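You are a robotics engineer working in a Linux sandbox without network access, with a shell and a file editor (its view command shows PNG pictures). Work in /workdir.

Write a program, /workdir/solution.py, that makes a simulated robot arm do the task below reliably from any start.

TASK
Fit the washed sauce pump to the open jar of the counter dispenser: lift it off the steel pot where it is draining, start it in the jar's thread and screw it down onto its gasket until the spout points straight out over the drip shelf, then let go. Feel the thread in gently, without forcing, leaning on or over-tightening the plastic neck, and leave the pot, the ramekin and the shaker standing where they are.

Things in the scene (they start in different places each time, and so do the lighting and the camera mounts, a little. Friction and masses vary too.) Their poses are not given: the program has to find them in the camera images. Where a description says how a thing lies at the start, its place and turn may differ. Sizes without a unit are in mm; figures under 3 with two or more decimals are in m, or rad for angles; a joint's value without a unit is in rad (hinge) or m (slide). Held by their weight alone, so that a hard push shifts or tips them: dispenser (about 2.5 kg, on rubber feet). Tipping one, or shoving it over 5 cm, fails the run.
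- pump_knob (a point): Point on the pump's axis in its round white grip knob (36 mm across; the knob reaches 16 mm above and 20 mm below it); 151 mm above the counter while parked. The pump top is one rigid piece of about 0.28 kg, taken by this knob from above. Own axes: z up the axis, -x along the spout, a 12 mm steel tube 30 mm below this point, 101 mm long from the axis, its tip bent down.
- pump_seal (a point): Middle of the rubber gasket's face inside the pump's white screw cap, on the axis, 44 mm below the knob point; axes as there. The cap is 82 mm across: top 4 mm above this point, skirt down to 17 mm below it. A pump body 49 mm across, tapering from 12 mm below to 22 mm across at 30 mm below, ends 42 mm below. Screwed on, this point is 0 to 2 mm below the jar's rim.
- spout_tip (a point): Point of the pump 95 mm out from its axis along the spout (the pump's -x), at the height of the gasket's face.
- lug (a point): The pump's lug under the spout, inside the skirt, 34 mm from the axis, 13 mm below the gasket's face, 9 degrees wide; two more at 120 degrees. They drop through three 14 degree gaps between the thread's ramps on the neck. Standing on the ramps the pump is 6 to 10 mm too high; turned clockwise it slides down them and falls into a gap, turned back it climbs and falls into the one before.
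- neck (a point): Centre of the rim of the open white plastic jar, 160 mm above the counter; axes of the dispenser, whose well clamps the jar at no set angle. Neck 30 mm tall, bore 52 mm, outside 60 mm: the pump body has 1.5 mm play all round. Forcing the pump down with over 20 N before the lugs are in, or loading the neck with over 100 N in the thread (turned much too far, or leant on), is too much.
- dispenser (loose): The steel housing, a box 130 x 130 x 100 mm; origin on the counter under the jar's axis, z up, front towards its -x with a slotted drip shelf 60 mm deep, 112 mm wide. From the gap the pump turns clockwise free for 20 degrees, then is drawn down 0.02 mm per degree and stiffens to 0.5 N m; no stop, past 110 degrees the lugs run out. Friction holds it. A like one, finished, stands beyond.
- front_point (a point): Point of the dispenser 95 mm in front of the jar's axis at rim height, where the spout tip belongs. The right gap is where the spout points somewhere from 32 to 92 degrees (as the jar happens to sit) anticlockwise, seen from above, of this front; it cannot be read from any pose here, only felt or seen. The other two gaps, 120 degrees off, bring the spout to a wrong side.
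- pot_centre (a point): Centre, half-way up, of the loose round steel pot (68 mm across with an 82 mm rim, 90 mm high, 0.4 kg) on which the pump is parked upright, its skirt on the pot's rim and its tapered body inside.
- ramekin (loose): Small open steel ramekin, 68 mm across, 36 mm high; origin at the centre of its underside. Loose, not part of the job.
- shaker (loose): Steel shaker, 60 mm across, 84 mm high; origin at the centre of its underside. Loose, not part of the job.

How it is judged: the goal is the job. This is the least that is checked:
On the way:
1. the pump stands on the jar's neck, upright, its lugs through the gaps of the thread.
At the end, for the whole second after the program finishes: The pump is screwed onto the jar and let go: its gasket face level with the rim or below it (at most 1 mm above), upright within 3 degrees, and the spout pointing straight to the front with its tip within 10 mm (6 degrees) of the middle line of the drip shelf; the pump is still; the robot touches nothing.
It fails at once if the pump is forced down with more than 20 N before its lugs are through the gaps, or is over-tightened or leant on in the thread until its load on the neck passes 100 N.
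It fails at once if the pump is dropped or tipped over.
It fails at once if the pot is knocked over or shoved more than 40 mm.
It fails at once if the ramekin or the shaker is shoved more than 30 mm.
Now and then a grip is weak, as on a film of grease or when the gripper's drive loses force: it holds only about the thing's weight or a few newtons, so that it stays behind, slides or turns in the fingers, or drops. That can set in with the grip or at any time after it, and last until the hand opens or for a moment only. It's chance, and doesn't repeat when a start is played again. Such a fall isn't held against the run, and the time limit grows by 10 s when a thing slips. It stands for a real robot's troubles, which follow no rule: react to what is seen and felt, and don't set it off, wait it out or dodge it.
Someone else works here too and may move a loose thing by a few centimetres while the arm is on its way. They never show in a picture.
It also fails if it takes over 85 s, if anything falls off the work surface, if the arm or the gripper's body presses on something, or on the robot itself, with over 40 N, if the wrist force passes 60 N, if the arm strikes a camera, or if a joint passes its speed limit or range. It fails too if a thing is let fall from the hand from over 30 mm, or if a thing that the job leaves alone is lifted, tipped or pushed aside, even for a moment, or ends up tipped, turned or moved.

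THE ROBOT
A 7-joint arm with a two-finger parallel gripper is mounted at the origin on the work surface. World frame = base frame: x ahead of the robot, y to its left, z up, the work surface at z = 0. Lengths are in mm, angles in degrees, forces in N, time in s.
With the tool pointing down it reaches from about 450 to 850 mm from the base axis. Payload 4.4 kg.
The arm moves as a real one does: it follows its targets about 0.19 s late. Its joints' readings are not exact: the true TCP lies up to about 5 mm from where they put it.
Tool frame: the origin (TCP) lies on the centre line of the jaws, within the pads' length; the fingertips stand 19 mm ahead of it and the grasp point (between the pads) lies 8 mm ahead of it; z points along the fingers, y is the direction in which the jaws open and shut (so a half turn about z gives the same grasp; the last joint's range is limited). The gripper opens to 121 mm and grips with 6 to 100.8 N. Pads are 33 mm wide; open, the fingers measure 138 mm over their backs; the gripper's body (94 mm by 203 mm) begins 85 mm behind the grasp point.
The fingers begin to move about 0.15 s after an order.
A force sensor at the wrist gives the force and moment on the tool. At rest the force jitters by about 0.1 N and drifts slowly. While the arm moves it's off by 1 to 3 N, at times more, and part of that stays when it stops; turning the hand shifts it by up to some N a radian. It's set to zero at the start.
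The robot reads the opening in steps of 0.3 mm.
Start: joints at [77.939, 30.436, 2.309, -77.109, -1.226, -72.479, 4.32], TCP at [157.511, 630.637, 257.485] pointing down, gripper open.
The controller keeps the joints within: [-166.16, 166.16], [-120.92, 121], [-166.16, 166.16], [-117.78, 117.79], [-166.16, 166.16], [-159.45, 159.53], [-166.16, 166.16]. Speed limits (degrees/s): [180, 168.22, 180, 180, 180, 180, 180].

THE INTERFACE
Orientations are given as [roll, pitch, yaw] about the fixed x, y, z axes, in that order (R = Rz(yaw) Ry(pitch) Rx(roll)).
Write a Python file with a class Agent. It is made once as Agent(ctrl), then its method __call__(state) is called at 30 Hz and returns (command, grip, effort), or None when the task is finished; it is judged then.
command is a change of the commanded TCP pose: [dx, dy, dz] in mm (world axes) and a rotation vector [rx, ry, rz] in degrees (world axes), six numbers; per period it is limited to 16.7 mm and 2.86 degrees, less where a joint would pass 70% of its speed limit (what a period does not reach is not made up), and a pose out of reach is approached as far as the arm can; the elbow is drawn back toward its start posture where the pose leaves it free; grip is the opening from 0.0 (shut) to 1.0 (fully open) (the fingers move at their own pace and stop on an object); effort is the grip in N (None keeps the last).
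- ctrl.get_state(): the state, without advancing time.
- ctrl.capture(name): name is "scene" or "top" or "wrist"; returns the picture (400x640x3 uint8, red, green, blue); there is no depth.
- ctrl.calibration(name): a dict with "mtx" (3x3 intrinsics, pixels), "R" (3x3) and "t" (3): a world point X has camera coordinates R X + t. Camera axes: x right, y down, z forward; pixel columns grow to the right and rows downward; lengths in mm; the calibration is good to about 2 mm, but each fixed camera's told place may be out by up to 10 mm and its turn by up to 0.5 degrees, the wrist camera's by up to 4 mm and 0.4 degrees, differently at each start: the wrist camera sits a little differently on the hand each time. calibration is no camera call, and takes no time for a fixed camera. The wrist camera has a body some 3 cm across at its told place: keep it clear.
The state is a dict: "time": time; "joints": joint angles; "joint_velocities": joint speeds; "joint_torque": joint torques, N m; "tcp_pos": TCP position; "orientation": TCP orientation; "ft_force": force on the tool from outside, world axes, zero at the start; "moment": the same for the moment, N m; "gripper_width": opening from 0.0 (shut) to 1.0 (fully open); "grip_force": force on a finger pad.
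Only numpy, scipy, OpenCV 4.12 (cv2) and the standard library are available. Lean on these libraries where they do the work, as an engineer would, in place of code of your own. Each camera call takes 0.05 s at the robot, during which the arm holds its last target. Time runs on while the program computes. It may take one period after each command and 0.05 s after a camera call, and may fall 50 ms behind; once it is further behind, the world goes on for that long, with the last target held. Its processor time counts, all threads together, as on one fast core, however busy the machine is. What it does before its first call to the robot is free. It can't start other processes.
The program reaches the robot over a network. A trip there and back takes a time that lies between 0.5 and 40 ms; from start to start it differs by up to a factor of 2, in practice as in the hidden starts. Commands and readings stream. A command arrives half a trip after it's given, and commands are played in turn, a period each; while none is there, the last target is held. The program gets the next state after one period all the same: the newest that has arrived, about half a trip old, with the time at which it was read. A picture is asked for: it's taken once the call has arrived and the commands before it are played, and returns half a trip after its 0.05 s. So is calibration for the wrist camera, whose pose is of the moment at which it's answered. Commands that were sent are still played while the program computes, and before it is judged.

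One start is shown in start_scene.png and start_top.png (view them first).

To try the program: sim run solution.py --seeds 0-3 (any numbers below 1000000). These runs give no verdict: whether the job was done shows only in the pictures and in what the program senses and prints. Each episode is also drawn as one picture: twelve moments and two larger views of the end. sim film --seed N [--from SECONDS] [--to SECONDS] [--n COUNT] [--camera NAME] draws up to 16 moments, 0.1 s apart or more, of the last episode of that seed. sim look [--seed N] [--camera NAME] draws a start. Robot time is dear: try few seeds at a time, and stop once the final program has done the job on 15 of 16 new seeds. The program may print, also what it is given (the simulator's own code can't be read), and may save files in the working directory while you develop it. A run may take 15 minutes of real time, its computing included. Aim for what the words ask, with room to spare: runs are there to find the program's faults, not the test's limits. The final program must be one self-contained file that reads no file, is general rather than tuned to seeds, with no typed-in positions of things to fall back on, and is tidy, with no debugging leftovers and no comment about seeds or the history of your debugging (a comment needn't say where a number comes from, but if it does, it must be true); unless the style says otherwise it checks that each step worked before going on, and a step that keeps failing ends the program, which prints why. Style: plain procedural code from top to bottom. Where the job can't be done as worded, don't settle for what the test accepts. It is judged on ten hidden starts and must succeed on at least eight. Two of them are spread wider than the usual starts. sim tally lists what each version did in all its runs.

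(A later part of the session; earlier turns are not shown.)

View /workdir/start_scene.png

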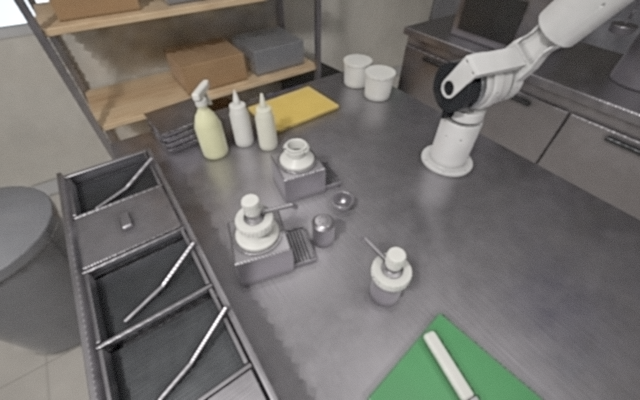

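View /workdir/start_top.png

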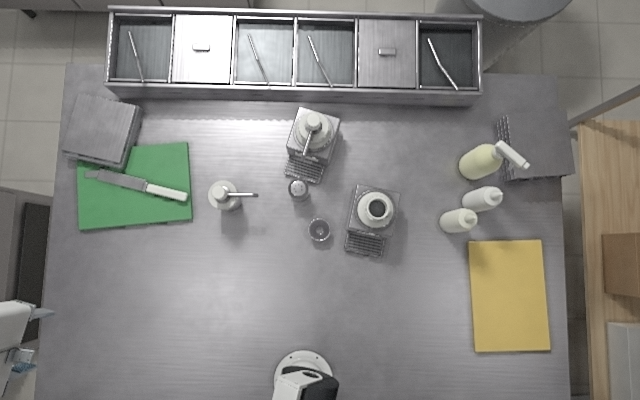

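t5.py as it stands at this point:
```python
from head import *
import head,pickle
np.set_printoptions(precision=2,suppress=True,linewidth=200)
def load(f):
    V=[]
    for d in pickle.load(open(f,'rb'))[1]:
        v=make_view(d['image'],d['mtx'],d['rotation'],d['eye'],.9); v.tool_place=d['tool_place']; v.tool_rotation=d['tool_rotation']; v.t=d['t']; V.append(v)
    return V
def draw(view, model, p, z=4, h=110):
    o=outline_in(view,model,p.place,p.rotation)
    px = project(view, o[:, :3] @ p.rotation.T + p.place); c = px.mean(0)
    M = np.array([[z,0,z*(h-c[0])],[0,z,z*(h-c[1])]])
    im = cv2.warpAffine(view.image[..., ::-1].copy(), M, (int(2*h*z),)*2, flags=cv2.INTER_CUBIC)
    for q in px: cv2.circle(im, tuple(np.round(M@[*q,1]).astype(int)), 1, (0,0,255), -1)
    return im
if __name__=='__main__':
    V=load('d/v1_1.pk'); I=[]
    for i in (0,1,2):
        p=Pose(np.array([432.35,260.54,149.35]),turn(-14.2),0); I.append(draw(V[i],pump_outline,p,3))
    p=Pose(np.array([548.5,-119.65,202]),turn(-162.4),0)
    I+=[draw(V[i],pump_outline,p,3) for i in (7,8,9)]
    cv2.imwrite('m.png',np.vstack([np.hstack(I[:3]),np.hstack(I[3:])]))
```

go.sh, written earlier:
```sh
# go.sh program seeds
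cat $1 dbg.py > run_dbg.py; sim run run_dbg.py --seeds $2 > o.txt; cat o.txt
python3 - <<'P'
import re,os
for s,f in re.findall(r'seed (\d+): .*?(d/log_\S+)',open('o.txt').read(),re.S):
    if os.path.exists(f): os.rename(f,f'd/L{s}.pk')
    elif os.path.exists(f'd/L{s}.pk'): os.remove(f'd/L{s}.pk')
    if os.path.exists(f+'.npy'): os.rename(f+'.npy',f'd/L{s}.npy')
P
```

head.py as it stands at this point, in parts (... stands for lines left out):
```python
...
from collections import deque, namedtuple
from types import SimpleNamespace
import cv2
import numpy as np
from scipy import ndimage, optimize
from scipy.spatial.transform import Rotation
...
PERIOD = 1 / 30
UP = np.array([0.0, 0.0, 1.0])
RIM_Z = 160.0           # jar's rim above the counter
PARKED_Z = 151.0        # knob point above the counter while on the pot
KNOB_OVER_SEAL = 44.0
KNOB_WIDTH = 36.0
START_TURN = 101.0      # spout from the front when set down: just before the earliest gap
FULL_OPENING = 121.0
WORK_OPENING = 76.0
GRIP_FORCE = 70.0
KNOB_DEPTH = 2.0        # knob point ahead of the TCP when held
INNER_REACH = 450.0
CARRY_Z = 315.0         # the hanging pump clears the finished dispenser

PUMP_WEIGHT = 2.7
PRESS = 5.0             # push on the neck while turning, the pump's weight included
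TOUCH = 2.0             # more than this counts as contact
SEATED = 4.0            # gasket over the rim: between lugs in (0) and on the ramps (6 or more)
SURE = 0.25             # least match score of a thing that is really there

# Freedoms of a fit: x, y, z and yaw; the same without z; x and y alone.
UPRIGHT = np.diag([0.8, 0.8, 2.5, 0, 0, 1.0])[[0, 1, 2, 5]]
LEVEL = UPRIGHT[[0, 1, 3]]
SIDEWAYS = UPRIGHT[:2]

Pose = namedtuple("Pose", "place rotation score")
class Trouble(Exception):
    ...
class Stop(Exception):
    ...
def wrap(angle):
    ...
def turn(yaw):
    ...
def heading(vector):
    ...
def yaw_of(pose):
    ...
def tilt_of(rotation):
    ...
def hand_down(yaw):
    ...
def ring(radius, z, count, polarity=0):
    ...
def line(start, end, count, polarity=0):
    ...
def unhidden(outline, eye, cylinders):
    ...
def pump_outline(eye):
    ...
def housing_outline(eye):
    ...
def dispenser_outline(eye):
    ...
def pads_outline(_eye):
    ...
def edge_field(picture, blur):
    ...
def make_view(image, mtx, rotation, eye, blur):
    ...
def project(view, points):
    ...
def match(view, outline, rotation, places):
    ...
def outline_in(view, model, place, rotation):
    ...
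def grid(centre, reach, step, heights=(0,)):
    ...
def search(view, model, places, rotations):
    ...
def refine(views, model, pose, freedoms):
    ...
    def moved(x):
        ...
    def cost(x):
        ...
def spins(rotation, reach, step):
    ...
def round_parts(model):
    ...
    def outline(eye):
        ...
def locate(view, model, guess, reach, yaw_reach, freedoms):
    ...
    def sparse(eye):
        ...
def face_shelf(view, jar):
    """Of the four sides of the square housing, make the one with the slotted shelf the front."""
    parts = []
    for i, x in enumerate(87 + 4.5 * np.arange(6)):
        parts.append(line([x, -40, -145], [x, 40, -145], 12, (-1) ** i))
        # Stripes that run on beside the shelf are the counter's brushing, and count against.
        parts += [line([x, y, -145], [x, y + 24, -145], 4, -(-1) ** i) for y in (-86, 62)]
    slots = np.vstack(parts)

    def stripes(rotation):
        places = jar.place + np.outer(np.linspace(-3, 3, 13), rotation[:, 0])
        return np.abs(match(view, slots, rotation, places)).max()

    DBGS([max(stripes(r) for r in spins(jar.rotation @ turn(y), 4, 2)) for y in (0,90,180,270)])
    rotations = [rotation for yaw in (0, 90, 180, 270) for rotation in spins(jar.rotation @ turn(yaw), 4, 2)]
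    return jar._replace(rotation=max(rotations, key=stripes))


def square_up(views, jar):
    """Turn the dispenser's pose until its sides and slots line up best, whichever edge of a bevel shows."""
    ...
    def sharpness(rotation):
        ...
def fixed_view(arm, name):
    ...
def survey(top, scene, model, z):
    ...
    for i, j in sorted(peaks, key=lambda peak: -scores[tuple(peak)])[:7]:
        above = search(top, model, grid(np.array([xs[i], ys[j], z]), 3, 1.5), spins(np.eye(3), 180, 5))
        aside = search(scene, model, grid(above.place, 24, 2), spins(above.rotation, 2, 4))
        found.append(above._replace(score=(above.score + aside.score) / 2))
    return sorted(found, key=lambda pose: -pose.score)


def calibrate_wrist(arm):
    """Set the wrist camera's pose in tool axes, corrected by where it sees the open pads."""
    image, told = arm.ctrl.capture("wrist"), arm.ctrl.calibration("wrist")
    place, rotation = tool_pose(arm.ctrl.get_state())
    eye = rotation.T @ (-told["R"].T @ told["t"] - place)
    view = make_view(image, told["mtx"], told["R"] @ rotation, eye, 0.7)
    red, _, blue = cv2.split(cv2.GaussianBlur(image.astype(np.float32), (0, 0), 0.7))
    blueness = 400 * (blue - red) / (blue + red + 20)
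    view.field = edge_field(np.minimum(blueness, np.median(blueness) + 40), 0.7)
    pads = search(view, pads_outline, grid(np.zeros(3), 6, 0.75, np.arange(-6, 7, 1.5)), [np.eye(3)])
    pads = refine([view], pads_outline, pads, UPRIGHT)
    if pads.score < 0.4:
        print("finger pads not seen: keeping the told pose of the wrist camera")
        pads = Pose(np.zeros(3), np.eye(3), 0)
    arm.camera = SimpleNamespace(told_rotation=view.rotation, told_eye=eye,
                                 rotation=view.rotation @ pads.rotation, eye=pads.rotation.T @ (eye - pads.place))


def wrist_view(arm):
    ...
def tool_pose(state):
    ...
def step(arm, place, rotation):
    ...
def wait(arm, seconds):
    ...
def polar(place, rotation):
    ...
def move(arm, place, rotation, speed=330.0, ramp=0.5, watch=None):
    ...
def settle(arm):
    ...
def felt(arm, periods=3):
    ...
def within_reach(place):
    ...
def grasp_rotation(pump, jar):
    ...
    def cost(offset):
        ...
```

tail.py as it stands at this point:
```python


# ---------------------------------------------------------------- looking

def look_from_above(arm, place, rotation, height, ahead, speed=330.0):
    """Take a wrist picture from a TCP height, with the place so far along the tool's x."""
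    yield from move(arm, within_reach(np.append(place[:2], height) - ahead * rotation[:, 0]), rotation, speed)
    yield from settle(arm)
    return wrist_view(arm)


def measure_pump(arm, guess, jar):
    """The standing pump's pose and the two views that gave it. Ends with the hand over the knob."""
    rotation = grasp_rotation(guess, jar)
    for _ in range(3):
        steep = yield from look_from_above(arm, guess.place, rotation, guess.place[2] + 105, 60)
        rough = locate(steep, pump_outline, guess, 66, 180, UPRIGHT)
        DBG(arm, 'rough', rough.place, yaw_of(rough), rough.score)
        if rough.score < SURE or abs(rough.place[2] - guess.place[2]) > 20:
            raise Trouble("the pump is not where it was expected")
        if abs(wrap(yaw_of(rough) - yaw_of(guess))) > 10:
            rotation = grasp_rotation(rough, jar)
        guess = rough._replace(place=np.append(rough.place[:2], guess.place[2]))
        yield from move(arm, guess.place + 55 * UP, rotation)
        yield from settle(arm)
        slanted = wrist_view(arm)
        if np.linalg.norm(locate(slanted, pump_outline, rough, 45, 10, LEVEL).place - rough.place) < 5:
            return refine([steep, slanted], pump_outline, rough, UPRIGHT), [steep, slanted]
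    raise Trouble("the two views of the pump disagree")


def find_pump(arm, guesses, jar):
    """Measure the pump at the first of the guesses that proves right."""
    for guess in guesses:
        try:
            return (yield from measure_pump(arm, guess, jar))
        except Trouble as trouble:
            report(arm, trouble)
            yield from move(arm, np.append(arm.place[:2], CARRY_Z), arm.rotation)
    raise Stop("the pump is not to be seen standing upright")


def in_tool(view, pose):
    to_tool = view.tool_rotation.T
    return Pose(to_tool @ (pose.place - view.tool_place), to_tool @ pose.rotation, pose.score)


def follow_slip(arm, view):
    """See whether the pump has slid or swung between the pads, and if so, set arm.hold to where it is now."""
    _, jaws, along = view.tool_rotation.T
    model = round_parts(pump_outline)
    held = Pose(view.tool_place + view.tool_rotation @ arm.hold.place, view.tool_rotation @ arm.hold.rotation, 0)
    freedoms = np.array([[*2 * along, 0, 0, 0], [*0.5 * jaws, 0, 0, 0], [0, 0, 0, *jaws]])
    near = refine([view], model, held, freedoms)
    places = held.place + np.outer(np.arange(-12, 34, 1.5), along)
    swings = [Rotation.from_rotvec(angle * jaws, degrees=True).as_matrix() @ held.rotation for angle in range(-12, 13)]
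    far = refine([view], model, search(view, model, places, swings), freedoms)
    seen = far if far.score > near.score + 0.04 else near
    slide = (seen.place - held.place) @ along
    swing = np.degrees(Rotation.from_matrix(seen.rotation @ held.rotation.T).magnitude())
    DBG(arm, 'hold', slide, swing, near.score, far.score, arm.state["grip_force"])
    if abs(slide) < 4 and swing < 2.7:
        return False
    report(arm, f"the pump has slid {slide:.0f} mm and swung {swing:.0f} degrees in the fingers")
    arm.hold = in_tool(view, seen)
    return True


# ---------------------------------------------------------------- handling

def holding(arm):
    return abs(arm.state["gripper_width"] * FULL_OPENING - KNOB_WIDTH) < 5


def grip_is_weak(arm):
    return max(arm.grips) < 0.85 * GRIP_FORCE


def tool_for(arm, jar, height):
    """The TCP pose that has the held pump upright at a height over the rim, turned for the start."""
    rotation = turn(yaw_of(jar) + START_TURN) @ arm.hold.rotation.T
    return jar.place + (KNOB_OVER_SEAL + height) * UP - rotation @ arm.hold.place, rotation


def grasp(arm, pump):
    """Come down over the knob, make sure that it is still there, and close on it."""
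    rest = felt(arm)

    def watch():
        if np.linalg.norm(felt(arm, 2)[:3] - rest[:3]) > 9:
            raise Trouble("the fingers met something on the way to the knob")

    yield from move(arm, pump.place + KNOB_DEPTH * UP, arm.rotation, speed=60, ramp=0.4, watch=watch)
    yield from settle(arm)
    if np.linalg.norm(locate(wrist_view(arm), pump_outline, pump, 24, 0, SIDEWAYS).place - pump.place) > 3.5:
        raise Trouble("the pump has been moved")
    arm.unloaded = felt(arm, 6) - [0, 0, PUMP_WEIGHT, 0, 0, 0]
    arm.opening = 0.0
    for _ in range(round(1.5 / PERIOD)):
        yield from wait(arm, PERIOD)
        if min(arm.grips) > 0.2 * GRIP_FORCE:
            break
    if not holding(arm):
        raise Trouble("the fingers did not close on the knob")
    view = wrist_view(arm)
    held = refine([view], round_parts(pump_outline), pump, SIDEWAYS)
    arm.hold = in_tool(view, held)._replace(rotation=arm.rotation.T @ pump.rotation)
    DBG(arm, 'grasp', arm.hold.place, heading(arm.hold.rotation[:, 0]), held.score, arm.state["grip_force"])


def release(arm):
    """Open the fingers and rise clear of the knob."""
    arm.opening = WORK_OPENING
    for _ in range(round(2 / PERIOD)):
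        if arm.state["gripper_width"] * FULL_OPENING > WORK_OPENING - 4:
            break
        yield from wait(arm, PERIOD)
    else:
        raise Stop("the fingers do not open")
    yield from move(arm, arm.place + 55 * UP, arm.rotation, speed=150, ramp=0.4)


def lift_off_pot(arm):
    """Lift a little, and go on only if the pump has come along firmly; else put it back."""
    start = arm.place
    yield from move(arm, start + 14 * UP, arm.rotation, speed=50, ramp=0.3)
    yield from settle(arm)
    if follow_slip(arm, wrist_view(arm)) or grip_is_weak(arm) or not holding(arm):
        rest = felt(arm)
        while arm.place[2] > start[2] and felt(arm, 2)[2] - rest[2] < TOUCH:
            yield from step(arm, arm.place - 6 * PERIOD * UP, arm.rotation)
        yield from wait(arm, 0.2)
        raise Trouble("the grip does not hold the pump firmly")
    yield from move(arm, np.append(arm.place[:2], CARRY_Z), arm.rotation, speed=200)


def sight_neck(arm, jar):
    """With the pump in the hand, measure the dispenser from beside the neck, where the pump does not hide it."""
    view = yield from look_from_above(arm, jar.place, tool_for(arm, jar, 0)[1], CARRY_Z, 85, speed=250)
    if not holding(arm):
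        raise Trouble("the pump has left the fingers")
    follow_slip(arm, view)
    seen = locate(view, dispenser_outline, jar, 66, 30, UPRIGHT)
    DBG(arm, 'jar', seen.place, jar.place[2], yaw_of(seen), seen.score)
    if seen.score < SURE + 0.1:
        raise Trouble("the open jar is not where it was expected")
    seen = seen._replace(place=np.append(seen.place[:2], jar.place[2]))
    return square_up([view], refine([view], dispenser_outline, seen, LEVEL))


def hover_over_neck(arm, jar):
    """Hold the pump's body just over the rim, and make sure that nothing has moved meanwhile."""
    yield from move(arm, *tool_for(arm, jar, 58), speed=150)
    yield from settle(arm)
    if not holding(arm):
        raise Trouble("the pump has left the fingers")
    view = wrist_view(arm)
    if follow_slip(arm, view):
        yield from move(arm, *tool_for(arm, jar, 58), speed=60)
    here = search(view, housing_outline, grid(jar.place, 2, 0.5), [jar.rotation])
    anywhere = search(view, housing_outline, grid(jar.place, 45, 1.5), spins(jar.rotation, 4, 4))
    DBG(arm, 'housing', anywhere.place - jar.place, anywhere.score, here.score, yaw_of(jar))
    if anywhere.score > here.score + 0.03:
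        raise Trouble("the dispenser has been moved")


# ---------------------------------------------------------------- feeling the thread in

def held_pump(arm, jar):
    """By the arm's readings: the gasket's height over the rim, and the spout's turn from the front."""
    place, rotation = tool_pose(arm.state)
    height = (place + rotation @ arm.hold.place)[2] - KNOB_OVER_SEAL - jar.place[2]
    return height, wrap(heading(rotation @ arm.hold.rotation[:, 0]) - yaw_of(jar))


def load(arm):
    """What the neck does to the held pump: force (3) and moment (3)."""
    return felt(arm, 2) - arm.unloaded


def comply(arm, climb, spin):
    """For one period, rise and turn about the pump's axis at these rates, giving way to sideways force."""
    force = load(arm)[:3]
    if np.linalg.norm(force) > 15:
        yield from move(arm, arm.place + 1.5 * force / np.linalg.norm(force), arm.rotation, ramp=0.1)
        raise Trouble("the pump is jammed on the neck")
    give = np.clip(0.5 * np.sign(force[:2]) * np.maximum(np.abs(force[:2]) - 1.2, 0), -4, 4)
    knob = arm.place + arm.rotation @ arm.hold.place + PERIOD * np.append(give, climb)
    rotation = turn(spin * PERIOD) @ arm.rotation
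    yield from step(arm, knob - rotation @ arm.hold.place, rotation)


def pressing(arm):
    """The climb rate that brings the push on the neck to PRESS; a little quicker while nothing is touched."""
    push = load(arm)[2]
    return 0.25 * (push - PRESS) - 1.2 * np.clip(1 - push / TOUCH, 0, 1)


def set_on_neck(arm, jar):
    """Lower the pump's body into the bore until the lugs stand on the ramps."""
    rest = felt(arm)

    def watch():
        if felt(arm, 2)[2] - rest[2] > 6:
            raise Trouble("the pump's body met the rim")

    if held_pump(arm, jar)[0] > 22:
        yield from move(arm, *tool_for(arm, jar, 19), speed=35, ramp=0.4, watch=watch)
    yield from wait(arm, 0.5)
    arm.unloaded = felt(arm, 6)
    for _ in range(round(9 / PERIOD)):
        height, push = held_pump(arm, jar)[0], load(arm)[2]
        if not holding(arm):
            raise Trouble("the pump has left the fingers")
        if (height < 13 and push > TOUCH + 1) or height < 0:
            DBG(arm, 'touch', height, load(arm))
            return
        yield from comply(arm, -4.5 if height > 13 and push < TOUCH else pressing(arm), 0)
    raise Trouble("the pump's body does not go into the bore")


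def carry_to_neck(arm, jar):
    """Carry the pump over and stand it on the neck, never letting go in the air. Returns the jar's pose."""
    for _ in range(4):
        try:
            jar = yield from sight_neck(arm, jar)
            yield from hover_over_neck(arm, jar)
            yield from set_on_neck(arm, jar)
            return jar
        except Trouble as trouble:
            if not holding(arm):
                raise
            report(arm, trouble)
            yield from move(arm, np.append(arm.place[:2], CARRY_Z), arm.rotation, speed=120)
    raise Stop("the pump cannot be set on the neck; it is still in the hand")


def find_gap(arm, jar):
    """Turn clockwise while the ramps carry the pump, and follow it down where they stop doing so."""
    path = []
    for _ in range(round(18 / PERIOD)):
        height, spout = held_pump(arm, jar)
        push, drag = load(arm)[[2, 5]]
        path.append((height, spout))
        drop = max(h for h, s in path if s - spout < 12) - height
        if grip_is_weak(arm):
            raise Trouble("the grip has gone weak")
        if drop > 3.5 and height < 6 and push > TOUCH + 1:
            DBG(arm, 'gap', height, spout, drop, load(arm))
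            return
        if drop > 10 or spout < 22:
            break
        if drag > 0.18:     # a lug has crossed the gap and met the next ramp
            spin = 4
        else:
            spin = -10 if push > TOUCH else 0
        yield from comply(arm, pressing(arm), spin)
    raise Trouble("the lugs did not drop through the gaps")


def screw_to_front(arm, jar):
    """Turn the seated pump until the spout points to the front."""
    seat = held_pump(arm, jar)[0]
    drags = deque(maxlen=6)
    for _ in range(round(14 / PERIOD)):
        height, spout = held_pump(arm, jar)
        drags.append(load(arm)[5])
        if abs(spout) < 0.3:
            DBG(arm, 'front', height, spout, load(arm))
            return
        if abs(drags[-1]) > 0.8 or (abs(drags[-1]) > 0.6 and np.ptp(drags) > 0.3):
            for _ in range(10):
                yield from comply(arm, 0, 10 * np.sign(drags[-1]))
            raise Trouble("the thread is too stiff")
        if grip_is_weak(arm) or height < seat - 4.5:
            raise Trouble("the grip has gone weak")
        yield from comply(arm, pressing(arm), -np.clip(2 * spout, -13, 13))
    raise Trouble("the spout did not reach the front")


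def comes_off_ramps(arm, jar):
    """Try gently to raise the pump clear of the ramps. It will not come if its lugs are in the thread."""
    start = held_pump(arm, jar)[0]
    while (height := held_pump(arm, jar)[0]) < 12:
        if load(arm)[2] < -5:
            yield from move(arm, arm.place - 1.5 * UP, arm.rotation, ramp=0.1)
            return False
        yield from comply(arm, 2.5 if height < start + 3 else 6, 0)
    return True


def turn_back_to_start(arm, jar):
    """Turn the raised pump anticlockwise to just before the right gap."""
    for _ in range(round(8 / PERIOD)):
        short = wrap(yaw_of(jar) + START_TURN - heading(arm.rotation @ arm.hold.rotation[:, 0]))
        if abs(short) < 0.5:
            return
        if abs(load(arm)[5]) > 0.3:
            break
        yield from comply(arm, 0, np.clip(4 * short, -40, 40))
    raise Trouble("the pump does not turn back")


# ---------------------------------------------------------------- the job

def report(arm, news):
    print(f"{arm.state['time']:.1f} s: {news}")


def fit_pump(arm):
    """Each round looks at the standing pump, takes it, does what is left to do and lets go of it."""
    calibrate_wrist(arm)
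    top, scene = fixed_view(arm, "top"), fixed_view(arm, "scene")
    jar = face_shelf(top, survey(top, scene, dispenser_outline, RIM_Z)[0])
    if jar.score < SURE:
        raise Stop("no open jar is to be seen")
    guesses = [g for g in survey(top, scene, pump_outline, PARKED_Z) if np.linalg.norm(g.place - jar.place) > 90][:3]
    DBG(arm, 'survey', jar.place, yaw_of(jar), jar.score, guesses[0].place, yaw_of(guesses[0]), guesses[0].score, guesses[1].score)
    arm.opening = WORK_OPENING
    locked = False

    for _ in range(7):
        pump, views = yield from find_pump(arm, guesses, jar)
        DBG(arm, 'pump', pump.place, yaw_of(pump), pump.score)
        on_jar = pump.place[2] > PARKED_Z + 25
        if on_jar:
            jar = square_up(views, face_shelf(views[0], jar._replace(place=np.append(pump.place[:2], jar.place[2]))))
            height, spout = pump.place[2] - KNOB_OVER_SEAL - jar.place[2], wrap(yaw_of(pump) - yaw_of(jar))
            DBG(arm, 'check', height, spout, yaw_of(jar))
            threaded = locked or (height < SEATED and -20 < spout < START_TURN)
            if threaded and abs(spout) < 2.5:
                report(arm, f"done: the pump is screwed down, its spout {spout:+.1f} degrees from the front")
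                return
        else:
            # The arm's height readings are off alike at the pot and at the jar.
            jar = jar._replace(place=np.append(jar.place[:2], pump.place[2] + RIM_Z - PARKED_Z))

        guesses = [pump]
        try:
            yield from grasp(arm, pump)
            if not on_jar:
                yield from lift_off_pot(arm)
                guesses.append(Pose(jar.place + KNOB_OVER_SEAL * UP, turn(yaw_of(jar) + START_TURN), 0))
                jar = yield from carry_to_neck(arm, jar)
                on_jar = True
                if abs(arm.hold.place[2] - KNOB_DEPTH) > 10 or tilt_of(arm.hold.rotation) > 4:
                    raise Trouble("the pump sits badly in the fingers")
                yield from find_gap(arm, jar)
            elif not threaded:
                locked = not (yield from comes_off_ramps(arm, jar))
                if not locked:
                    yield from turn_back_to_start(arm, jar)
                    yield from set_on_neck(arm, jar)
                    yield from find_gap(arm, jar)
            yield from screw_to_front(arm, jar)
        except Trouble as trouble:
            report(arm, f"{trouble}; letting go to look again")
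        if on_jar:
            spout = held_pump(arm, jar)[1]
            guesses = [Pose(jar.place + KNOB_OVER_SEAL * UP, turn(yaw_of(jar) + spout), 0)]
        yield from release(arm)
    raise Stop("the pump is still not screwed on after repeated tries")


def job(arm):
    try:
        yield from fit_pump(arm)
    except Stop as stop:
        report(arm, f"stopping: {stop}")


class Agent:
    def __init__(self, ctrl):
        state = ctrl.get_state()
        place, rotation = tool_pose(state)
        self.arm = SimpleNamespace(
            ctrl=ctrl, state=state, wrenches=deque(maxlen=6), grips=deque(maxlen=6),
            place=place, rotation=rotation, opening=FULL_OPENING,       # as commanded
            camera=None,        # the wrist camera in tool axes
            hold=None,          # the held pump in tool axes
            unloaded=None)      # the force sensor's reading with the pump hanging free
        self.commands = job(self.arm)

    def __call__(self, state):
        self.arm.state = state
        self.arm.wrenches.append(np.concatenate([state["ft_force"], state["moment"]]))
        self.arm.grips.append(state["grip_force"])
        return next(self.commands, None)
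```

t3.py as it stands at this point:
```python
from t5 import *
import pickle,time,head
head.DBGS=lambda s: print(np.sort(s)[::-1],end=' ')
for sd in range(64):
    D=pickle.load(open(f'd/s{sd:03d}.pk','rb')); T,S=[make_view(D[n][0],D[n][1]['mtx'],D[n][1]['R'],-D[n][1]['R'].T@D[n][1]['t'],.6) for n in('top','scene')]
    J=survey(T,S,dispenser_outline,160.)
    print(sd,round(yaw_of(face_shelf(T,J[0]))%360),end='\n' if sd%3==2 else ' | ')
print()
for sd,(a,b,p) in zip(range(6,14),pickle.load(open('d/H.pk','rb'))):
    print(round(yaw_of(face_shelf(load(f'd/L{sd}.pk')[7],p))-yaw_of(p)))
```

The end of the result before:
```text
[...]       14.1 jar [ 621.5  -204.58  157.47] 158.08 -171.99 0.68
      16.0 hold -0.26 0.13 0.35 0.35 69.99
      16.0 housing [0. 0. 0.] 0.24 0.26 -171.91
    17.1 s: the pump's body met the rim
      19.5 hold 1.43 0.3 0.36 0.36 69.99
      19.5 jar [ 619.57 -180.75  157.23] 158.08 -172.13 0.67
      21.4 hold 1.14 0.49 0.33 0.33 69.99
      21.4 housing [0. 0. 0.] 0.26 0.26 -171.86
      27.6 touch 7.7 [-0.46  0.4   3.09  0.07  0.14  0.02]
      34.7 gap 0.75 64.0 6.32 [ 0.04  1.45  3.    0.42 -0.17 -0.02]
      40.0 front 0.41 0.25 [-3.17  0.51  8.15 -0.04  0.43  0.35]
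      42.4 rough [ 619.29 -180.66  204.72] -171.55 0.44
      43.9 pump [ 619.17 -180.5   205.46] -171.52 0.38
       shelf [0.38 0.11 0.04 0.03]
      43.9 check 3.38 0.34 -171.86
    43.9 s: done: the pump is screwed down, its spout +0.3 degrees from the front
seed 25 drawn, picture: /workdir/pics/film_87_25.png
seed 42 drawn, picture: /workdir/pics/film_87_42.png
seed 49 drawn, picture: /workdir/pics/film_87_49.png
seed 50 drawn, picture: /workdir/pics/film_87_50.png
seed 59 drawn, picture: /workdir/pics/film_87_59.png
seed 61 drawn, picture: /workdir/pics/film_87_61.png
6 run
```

```bash
cd /workdir; python3 - <<'E'
s=open('head.py').read()
s=s.replace('''def calibrate_wrist''','''def parked_pumps(top, scene, jar):
    """Likely poses of the parked pump, best first. One with a housing under it is the finished dispenser's."""
    def merit(pump):
        nearer = (top.eye[2] - RIM_Z - KNOB_OVER_SEAL) / (top.eye[2] - PARKED_Z)
        under = top.eye + nearer * (pump.place - top.eye) - KNOB_OVER_SEAL * UP
        return pump.score - search(top, housing_outline, grid(under, 6, 1.5), spins(pump.rotation, 8, 4)).score / 2

    pumps = [pump for pump in survey(top, scene, pump_outline, PARKED_Z) if np.linalg.norm(pump.place - jar.place) > 90]
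    DBGM([merit(p) for p in pumps])
    return sorted(pumps, key=merit, reverse=True)[:3]


def calibrate_wrist''')
s=s.replace('''SEATED = 4.0            # gasket over the rim: between lugs in (0) and on the ramps (6 or more)
''','''CREEP = 8.0             # mm/s; slow enough to stop within a light knock
''')
s=s.replace('''    DBGS([max(stripes(r) for r in spins(jar.rotation @ turn(y), 4, 2)) for y in (0,90,180,270)])\n''','')
open('head.py','w').write(s)

s=open('tail.py').read()
a=s.index('def grasp(arm'); b=s.index('def sight_neck')
s=s[:a]+'''def close_fingers(arm):
    arm.opening = 0.0
    for _ in range(round(1.5 / PERIOD)):
        yield from wait(arm, PERIOD)
        if min(arm.grips) > 0.2 * GRIP_FORCE:
            break
    if not holding(arm):
        raise Trouble("the fingers did not close on the knob")


def open_fingers(arm, opening):
    arm.opening = opening
    for _ in range(round(2 / PERIOD)):
        if arm.state["gripper_width"] * FULL_OPENING > opening - 4:
            return
        yield from wait(arm, PERIOD)
    raise Stop("the fingers do not open")


def regrip(arm):
    """Take a fresh grip on the pump where it stands."""
    for _ in range(4):
        report(arm, "taking a fresh grip")
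        yield from wait(arm, 0.2)
        yield from open_fingers(arm, KNOB_WIDTH + 16)
        yield from close_fingers(arm)
        if not grip_is_weak(arm):
            return
    raise Trouble("the grip stays weak")


def reach_around_knob(arm, pump):
    """Come down over the knob, creeping while the fingertips pass its top in case it has been moved."""
    rest = felt(arm, 6)

    def watch():
        if felt(arm)[2] - rest[2] > 4.5:
            raise Trouble("the fingers met something on the way to the knob")

    yield from move(arm, pump.place + 39 * UP, arm.rotation, speed=80, ramp=0.3)
    yield from move(arm, pump.place + 29 * UP, arm.rotation, speed=CREEP, ramp=0.1, watch=watch)
    yield from move(arm, pump.place + KNOB_DEPTH * UP, arm.rotation, speed=60, ramp=0.3, watch=watch)
    yield from settle(arm)


def grasp(arm, pump):
    """Make sure that the knob is between the open fingers, close them and note how the pump is held."""
    if np.linalg.norm(locate(wrist_view(arm), pump_outline, pump, 36, 0, SIDEWAYS).place - pump.place) > 3.5:
        raise Trouble("the pump has been moved")
    arm.unloaded = felt(arm, 6) - [0, 0, PUMP_WEIGHT, 0, 0, 0]
    yield from close_fingers(arm)
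    if grip_is_weak(arm):
        yield from regrip(arm)
    view = wrist_view(arm)
    held = refine([view], round_parts(pump_outline), pump, SIDEWAYS)
    arm.hold = in_tool(view, held)._replace(rotation=arm.rotation.T @ pump.rotation)
    DBG(arm, 'grasp', arm.hold.place, heading(arm.hold.rotation[:, 0]), held.score, arm.state["grip_force"])


def lift_off_pot(arm, pump):
    """Lift a little, and go on only if the pump has come along firmly; else put it back and grasp again."""
    start = arm.place
    for _ in range(4):
        yield from move(arm, start + 12 * UP, arm.rotation, speed=50, ramp=0.3)
        yield from settle(arm)
        slipped = follow_slip(arm, wrist_view(arm))
        if holding(arm) and not slipped and not grip_is_weak(arm):
            yield from move(arm, np.append(arm.place[:2], CARRY_Z), arm.rotation, speed=200)
            return
        report(arm, "the grip does not hold the pump firmly; putting it back")
        rest = felt(arm)
        while arm.place[2] > start[2] and felt(arm, 2)[2] - rest[2] < TOUCH:
            yield from step(arm, arm.place - CREEP * PERIOD * UP, arm.rotation)
        yield from open_fingers(arm, WORK_OPENING)
        yield from move(arm, start, arm.rotation, speed=50, ramp=0.2)
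        yield from wait(arm, 0.3)
        yield from grasp(arm, pump)
    raise Trouble("the pump does not come off the pot")


'''+s[b:]
s=s.replace('0.85 * GRIP_FORCE','0.95 * GRIP_FORCE').replace('abs(slide) < 4 and swing < 2.7','abs(slide) < 5 and swing < 3.2')
s=s.replace('''tool_for(arm, jar, 58), speed=150)''','''tool_for(arm, jar, 51), speed=150)''').replace('''tool_for(arm, jar, 58), speed=60)''','''tool_for(arm, jar, 51), speed=60)
        yield from settle(arm)''')
a=s.index('def set_on_neck'); b=s.index('def carry_to_neck')
s=s[:a]+'''def set_on_neck(arm, jar):
    """Lower the pump's body into the bore until the lugs stand on the ramps."""
    arm.unloaded = felt(arm, 6)
    for _ in range(round(13 / PERIOD)):
        height, push = held_pump(arm, jar)[0], load(arm)[2]
        if not holding(arm):
            raise Trouble("the pump has left the fingers")
        if height > 18 and push > TOUCH + 1:
            raise Trouble("the pump's body met the rim")
        if (height < 13.5 and push > TOUCH + 1) or height < 0:
            DBG(arm, 'touch', height, load(arm))
            return
        free = height > 12 and push < TOUCH
        yield from comply(arm, -min(CREEP, height - 9) if free else pressing(arm), 0)
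    raise Trouble("the pump's body does not go into the bore")


'''+s[b:]
s=s.replace('''            report(arm, trouble)
            yield from move(arm, np.append(arm.place[:2], CARRY_Z), arm.rotation, speed=120)''','''            report(arm, trouble)
            clear = np.append(arm.place[:2], max(arm.place[2], tool_for(arm, jar, 75)[0][2]))
            yield from move(arm, clear, arm.rotation, speed=80, ramp=0.2)''')
s=s.replace('''    for _ in range(round(18 / PERIOD)):
''','''    for _ in range(round(18 / PERIOD)):
        if grip_is_weak(arm):
            yield from regrip(arm)
''').replace('''        if grip_is_weak(arm):
            raise Trouble("the grip has gone weak")
''','')
s=s.replace('''    for _ in range(round(14 / PERIOD)):
''','''    for _ in range(round(14 / PERIOD)):
        if grip_is_weak(arm):
            yield from regrip(arm)
''').replace('''        if grip_is_weak(arm) or height < seat - 4.5:
            raise Trouble("the grip has gone weak")''','''        if height < seat - 4.5:
            raise Trouble("the fingers slide down the knob")''')
s=s.replace('[0]) < 12:\n        if load','[0]) < 14:\n        if load')
a=s.index('    guesses = [g for g'); b=s.index('def job')
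s=s[:a]+'''    guesses = parked_pumps(top, scene, jar)
    DBG(arm, 'survey', jar.place, yaw_of(jar), jar.score, guesses[0].place, yaw_of(guesses[0]), guesses[0].score, guesses[1].score)
    arm.opening = WORK_OPENING
    lugs_in = False

    for _ in range(6):
        pump, views = yield from find_pump(arm, guesses, jar)
        DBG(arm, 'pump', pump.place, yaw_of(pump), pump.score)
        on_jar = pump.place[2] > PARKED_Z + 25
        if on_jar:
            jar = square_up(views, face_shelf(views[0], jar._replace(place=np.append(pump.place[:2], jar.place[2]))))
            height, spout = pump.place[2] - KNOB_OVER_SEAL - jar.place[2], wrap(yaw_of(pump) - yaw_of(jar))
            DBG(arm, 'check', height, spout, yaw_of(jar))
            lugs_in = lugs_in and height < 6
            if lugs_in and abs(spout) < 2.5:
                report(arm, f"done: the pump is screwed down, its spout {spout:+.1f} degrees from the front")
                return
        else:
            # The arm's height readings are off alike at the pot and at the jar.
            jar = jar._replace(place=np.append(jar.place[:2], pump.place[2] + RIM_Z - PARKED_Z))

        guesses = [pump]
        try:
            yield from reach_around_knob(arm, pump)
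            yield from grasp(arm, pump)
            if not on_jar:
                yield from lift_off_pot(arm, pump)
                guesses.append(standing_on(jar, START_TURN))
                jar = yield from carry_to_neck(arm, jar)
                guesses = [standing_on(jar, START_TURN)]
                if abs(arm.hold.place[2] - KNOB_DEPTH) > 12 or tilt_of(arm.hold.rotation) > 3:
                    raise Trouble("the pump sits badly in the fingers")
                yield from find_gap(arm, jar)
            elif not lugs_in and (yield from comes_off_ramps(arm, jar)):
                yield from turn_back_to_start(arm, jar)
                yield from set_on_neck(arm, jar)
                yield from find_gap(arm, jar)
            lugs_in = True
            yield from screw_to_front(arm, jar)
            guesses = [standing_on(jar, 0)]
        except Trouble as trouble:
            report(arm, f"{trouble}; letting go to look again")
        yield from open_fingers(arm, WORK_OPENING)
        yield from move(arm, arm.place + 55 * UP, arm.rotation, speed=150, ramp=0.3)
    raise Stop("the pump is still not screwed on after repeated tries")


'''+s[b:]
s=s.replace('''def fit_pump''','''def standing_on(jar, spout):
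    """The pose of the pump on the jar, its spout so far from the front."""
    return Pose(jar.place + KNOB_OVER_SEAL * UP, jar.rotation @ turn(spout), 0)


def fit_pump''')
s=s.replace('''        yield from comply(arm, 0, np.clip(4 * short, -40, 40))''','''        yield from comply(arm, 0, np.clip(4 * short, -40, 40))''').replace('''        if abs(short) < 0.5:
            return''','''        if abs(short) < 0.5:
            yield from wait(arm, 0.3)
            return''')
open('tail.py','w').write(s)
E
echo "def DBGM(s): print('   merit',np.sort(s)[::-1][:3])" >> dbg.py
cat > t3.py <<'E'
from t5 import *
import pickle,time,head
head.DBGM=lambda s: print(np.sort(s)[::-1][:2],end=' ')
for sd in range(64):
    D=pickle.load(open(f'd/s{sd:03d}.pk','rb')); T,S=[make_view(D[n][0],D[n][1]['mtx'],D[n][1]['R'],-D[n][1]['R'].T@D[n][1]['t'],.6) for n in('top','scene')]
    J=survey(T,S,dispenser_outline,160.)
    print(sd,parked_pumps(T,S,J[0])[0].place[:2],end='\n' if sd%4==3 else ' | ')
E
python3 t3.py; cat head.py tail.py > v5.py; bash go.sh v5.py 25,61,28,35 2>&1 | cut -c1-220
```

```text
[0.46 0.19] 0 [ 570.  -157.5] | [0.32 0.18] 1 [423.  274.5] | [0.44 0.16] 2 [ 535.5 -277.5] | [0.43 0.21] 3 [609.  136.5]
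[0.44 0.2 ] 4 [ 549. -306.] | [0.45 0.19] 5 [480. 186.] | [0.43 0.17] 6 [ 499.5 -202.5] | [0.4  0.18] 7 [618.  166.5]
[0.34 0.21] 8 [ 466.5 -283.5] | [0.43 0.2 ] 9 [490.5  79.5] | [0.44 0.19] 10 [ 495. -363.] | [0.39 0.2 ] 11 [ 498.  -277.5]
[0.44 0.2 ] 12 [379.5 312. ] | [0.42 0.19] 13 [541.5 253.5] | [0.46 0.22] 14 [469.5 259.5] | [0.37 0.2 ] 15 [ 511.5 -321. ]
[0.46 0.27] 16 [534.  87.] | [0.51 0.18] 17 [ 505.5 -265.5] | [0.45 0.2 ] 18 [423. 168.] | [0.46 0.23] 19 [574.5 294. ]
[0.48 0.18] 20 [469.5 135. ] | [0.45 0.25] 21 [ 610.5 -157.5] | [0.41 0.18] 22 [501.   73.5] | [0.43 0.24] 23 [ 418.5 -160.5]
[0.41 0.2 ] 24 [520.5 135. ] | [0.34 0.18] 25 [ 502.5 -271.5] | [0.43 0.19] 26 [ 523.5 -309. ] | [0.45 0.21] 27 [588.  214.5]
[0.36 0.23] 28 [ 445.5 -309. ] | [0.44 0.18] 29 [ 546. -210.] | [0.36 0.2 ] 30 [ 532.5 -240. ] | [0.43 0.2 ] 31 [504. 237.]
[0.38 0.21] 32 [513.  81.] | [0.41 0.18] 33 [559.5 270. ] | [0.46 0.18] 34 [ 448.5 -121.5] | [0.48 0.17] 35 [457.5 280.5]
[0.45 0.24] 36 [ 447. -150.] | [0.44 0.18] 37 [598.5 198. ] | [0.37 0.16] 38 [ 510. -336.] | [0.4 0.2] 39 [550.5 159. ]
[0.42 0.25] 40 [579.  157.5] | [0.39 0.2 ] 41 [ 651. -141.] | [0.35 0.2 ] 42 [ 601.5 -303. ] | [0.55 0.15] 43 [ 435. -246.]
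[0.43 0.19] 44 [ 594.  -184.5] | [0.48 0.2 ] 45 [ 600.  -130.5] | [0.38 0.21] 46 [ 505.5 -268.5] | [0.46 0.2 ] 47 [ 517.5 -258. ]
[0.49 0.22] 48 [ 579.  -136.5] | [0.4  0.17] 49 [ 598.5 -303. ] | [0.31 0.19] 50 [ 391.5 -337.5] | [0.45 0.2 ] 51 [580.5 210. ]
[0.47 0.2 ] 52 [424.5 208.5] | [0.4  0.25] 53 [580.5 172.5] | [0.37 0.17] 54 [471.  217.5] | [0.43 0.17] 55 [565.5 183. ]
[0.44 0.17] 56 [ 531. -264.] | [0.49 0.18] 57 [ 595.5 -129. ] | [0.44 0.18] 58 [444.  184.5] | [0.38 0.17] 59 [687. 102.]
[0.47 0.24] 60 [475.5 169.5] | [0.46 0.2 ] 61 [415.5 174. ] | [0.44 0.21] 62 [582.   91.5] | [0.38 0.16] 63 [553.5 280.5]
seed 25: ran (45.25 s, 1.97 s of it while the program computed)
  peaks (forces smoothed over 0.04 s; joint_speed as a share of its limit): {'wrist_N': 5.39, 'joint_speed': 0.31}
  printed:
    d/log_16.8889.pk
       merit [0.34 0.19 0.19]
      0.0 survey [499.5 211.5 160. ] 175.0 0.55 [ 502.5 -271.5  151. ] 95.0 0.37 0.23
      6.1 rough [ 507.77 -278.89  149.42] 94.98 0.49
      7.5 pump [ 507.87 -278.85  151.64] 94.91 0.45
      11.4 grasp [-0.29 -0.35  2.71] 87.09 0.32 69.99
      12.5 hold 2.04 0.17 0.36 0.36 69.98
      17.2 hold -0.04 0.57 0.37 0.38 69.98
      17.2 jar [511.04 212.8  157.64] 160.64 174.76 0.71
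      19.1 hold 0.28 0.18 0.36 0.36 69.98
      19.1 housing [0. 0. 0.] 0.25 0.26 174.42
      27.2 touch 6.93 [-1.43 -0.99  3.18 -0.41  0.5  -0.01]
      34.1 gap -0.03 70.67 6.5 [-0.83 -0.22  3.21 -0.13  0.24 -0.02]
      39.9 front -0.35 0.25 [-1.13 -0.59  6.55 -0.07  0.35  0.32]
      42.3 rough [511.26 210.88 206.97] 174.18 0.5
      43.7 pump [510.44 212.09 202.87] 174.68 0.49
      43.7 check -1.77 0.26 174.42
    43.7 s: done: the pump is screwed down, its spout +0.3 degrees from the front
seed 61: ran (47.6 s, 2.17 s of it while the program computed)
  peaks (forces smoothed over 0.04 s; joint_speed as a share of its limit): {'wrist_N': 5.98, 'joint_speed': 0.19}; upsets: ['dispenser was moved 24 mm at 16.8 s']
  printed:
    d/log_35.6677.pk
       merit [0.46 0.2  0.17]
      0.0 survey [ 624. -204.  160.] -171.0 0.48 [415.5 174.  151. ] 20.0 0.45 0.24
      4.6 rough [413.47 174.43 149.72] 19.61 0.59
      6.1 pump [413.23 174.3  149.29] 19.6 0.54
      10.1 grasp [-0.56 -0.13  2.72] 66.4 0.33 70.0
      11.3 hold -0.89 0.37 0.37 0.37 69.99
      15.4 hold 1.78 0.04 0.37 0.37 69.99
      15.4 jar [ 621.42 -204.56  157.9 ] 158.29 -171.98 0.68
      17.4 hold 1.36 0.17 0.29 0.29 69.99
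      17.4 housing [-1.5 24.   0. ] 0.23 0.09 -171.96
    17.4 s: the dispenser has been moved
      19.5 hold 2.06 0.16 0.36 0.36 69.99
      19.5 jar [ 619.57 -180.54  157.65] 158.29 -172.18 0.66
      21.4 hold 1.5 0.18 0.34 0.34 69.99
      21.4 housing [0. 0. 0.] 0.27 0.28 -171.9
      29.1 touch 7.68 [-0.33  0.55  3.08  0.06  0.14  0.01]
      37.1 gap 0.72 63.92 6.37 [-0.82  0.72  3.15  0.16  0.11  0.03]
      42.3 front 0.4 0.3 [-3.14  0.66  8.13 -0.09  0.44  0.32]
      44.6 rough [ 619.71 -180.92  205.56] -171.97 0.44
      46.1 pump [ 619.25 -180.46  205.86] -171.57 0.38
      46.1 check 3.58 0.33 -171.9
    46.1 s: done: the pump is screwed down, its spout +0.3 degrees from the front
seed 28: ran (45.96 s, 1.88 s of it while the program computed)
  peaks (forces smoothed over 0.04 s; joint_speed as a share of its limit): {'wrist_N': 5.59, 'joint_speed': 0.24}
  printed:
    d/log_9.4751.pk
       merit [0.36 0.23 0.18]
      0.0 survey [675. 159. 160.] 162.0 0.53 [ 445.5 -309.   151. ] 160.0 0.4 0.24
      6.1 rough [ 445.37 -323.03  149.72] 156.05 0.44
      7.6 pump [ 445.16 -322.26  151.8 ] 155.32 0.35
      11.6 grasp [-1.11 -0.14  2.71] 70.68 0.32 69.99
      12.7 hold 2.02 0.32 0.33 0.33 69.99
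      17.5 hold 2.0 0.42 0.31 0.31 69.99
      17.5 jar [681.17 144.63 159.6 ] 160.8 161.26 0.72
      19.5 hold 1.91 0.06 0.32 0.32 69.99
      19.5 housing [0. 0. 0.] 0.23 0.25 161.33
      27.7 touch 7.52 [-0.66  0.13  3.17 -0.01  0.24 -0.  ]
      35.5 gap 0.43 61.31 6.4 [-1.63  0.45  3.33  0.11  0.41 -0.04]
      40.6 front 0.21 0.28 [-1.4  -1.67  7.46 -0.43  0.5   0.29]
      43.0 rough [679.46 143.61 205.89] 162.11 0.48
      44.4 pump [679.17 144.36 204.71] 162.51 0.45
      44.4 check -0.1 1.18 161.33
    44.4 s: done: the pump is screwed down, its spout +1.2 degrees from the front
seed 35: ran (42.78 s, 1.86 s of it while the program computed)
  peaks (forces smoothed over 0.04 s; joint_speed as a share of its limit): {'wrist_N': 5.41, 'joint_speed': 0.4}; upsets: ['dispenser was moved 22 mm at 15.0 s']
  printed:
    d/log_11.9277.pk
       merit [0.48 0.17 0.16]
      0.0 survey [ 453.  -331.5  160. ] -162.0 0.45 [457.5 280.5 151. ] 85.0 0.54 0.21
      4.2 rough [461.14 278.1  150.4 ] 83.28 0.36
      5.7 pump [462.07 277.21 148.37] 83.37 0.38
      9.7 grasp [-0.58 -0.15  2.57] 67.63 0.22 70.0
      10.8 hold 0.71 0.6 0.25 0.25 70.0
      15.9 hold 1.34 0.83 0.29 0.28 70.0
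      15.9 jar [ 454.14 -355.49  157.33] 157.37 -162.88 0.66
      17.8 hold 1.21 0.93 0.31 0.3 70.0
      17.8 housing [0. 0. 0.] 0.24 0.24 -162.21
      25.9 touch 6.62 [-0.72  0.08  3.26  0.08  0.08  0.  ]
      30.0 gap 0.29 92.0 6.33 [-0.7   0.39  3.02  0.09  0.12 -0.01]
      37.4 front -0.23 0.22 [0.09 2.08 4.72 0.14 0.1  0.49]
      39.8 rough [ 454.18 -355.61  199.96] -162.01 0.51
      41.3 pump [ 454.28 -355.31  202.25] -162.18 0.48
      41.3 check 0.88 0.03 -162.21
    41.3 s: done: the pump is screwed down, its spout +0.0 degrees from the front
seed 25 drawn, picture: /workdir/pics/film_91_25.png
seed 28 drawn, picture: /workdir/pics/film_91_28.png
seed 35 drawn, picture: /workdir/pics/film_91_35.png
seed 61 drawn, picture: /workdir/pics/film_91_61.png
4 run
```

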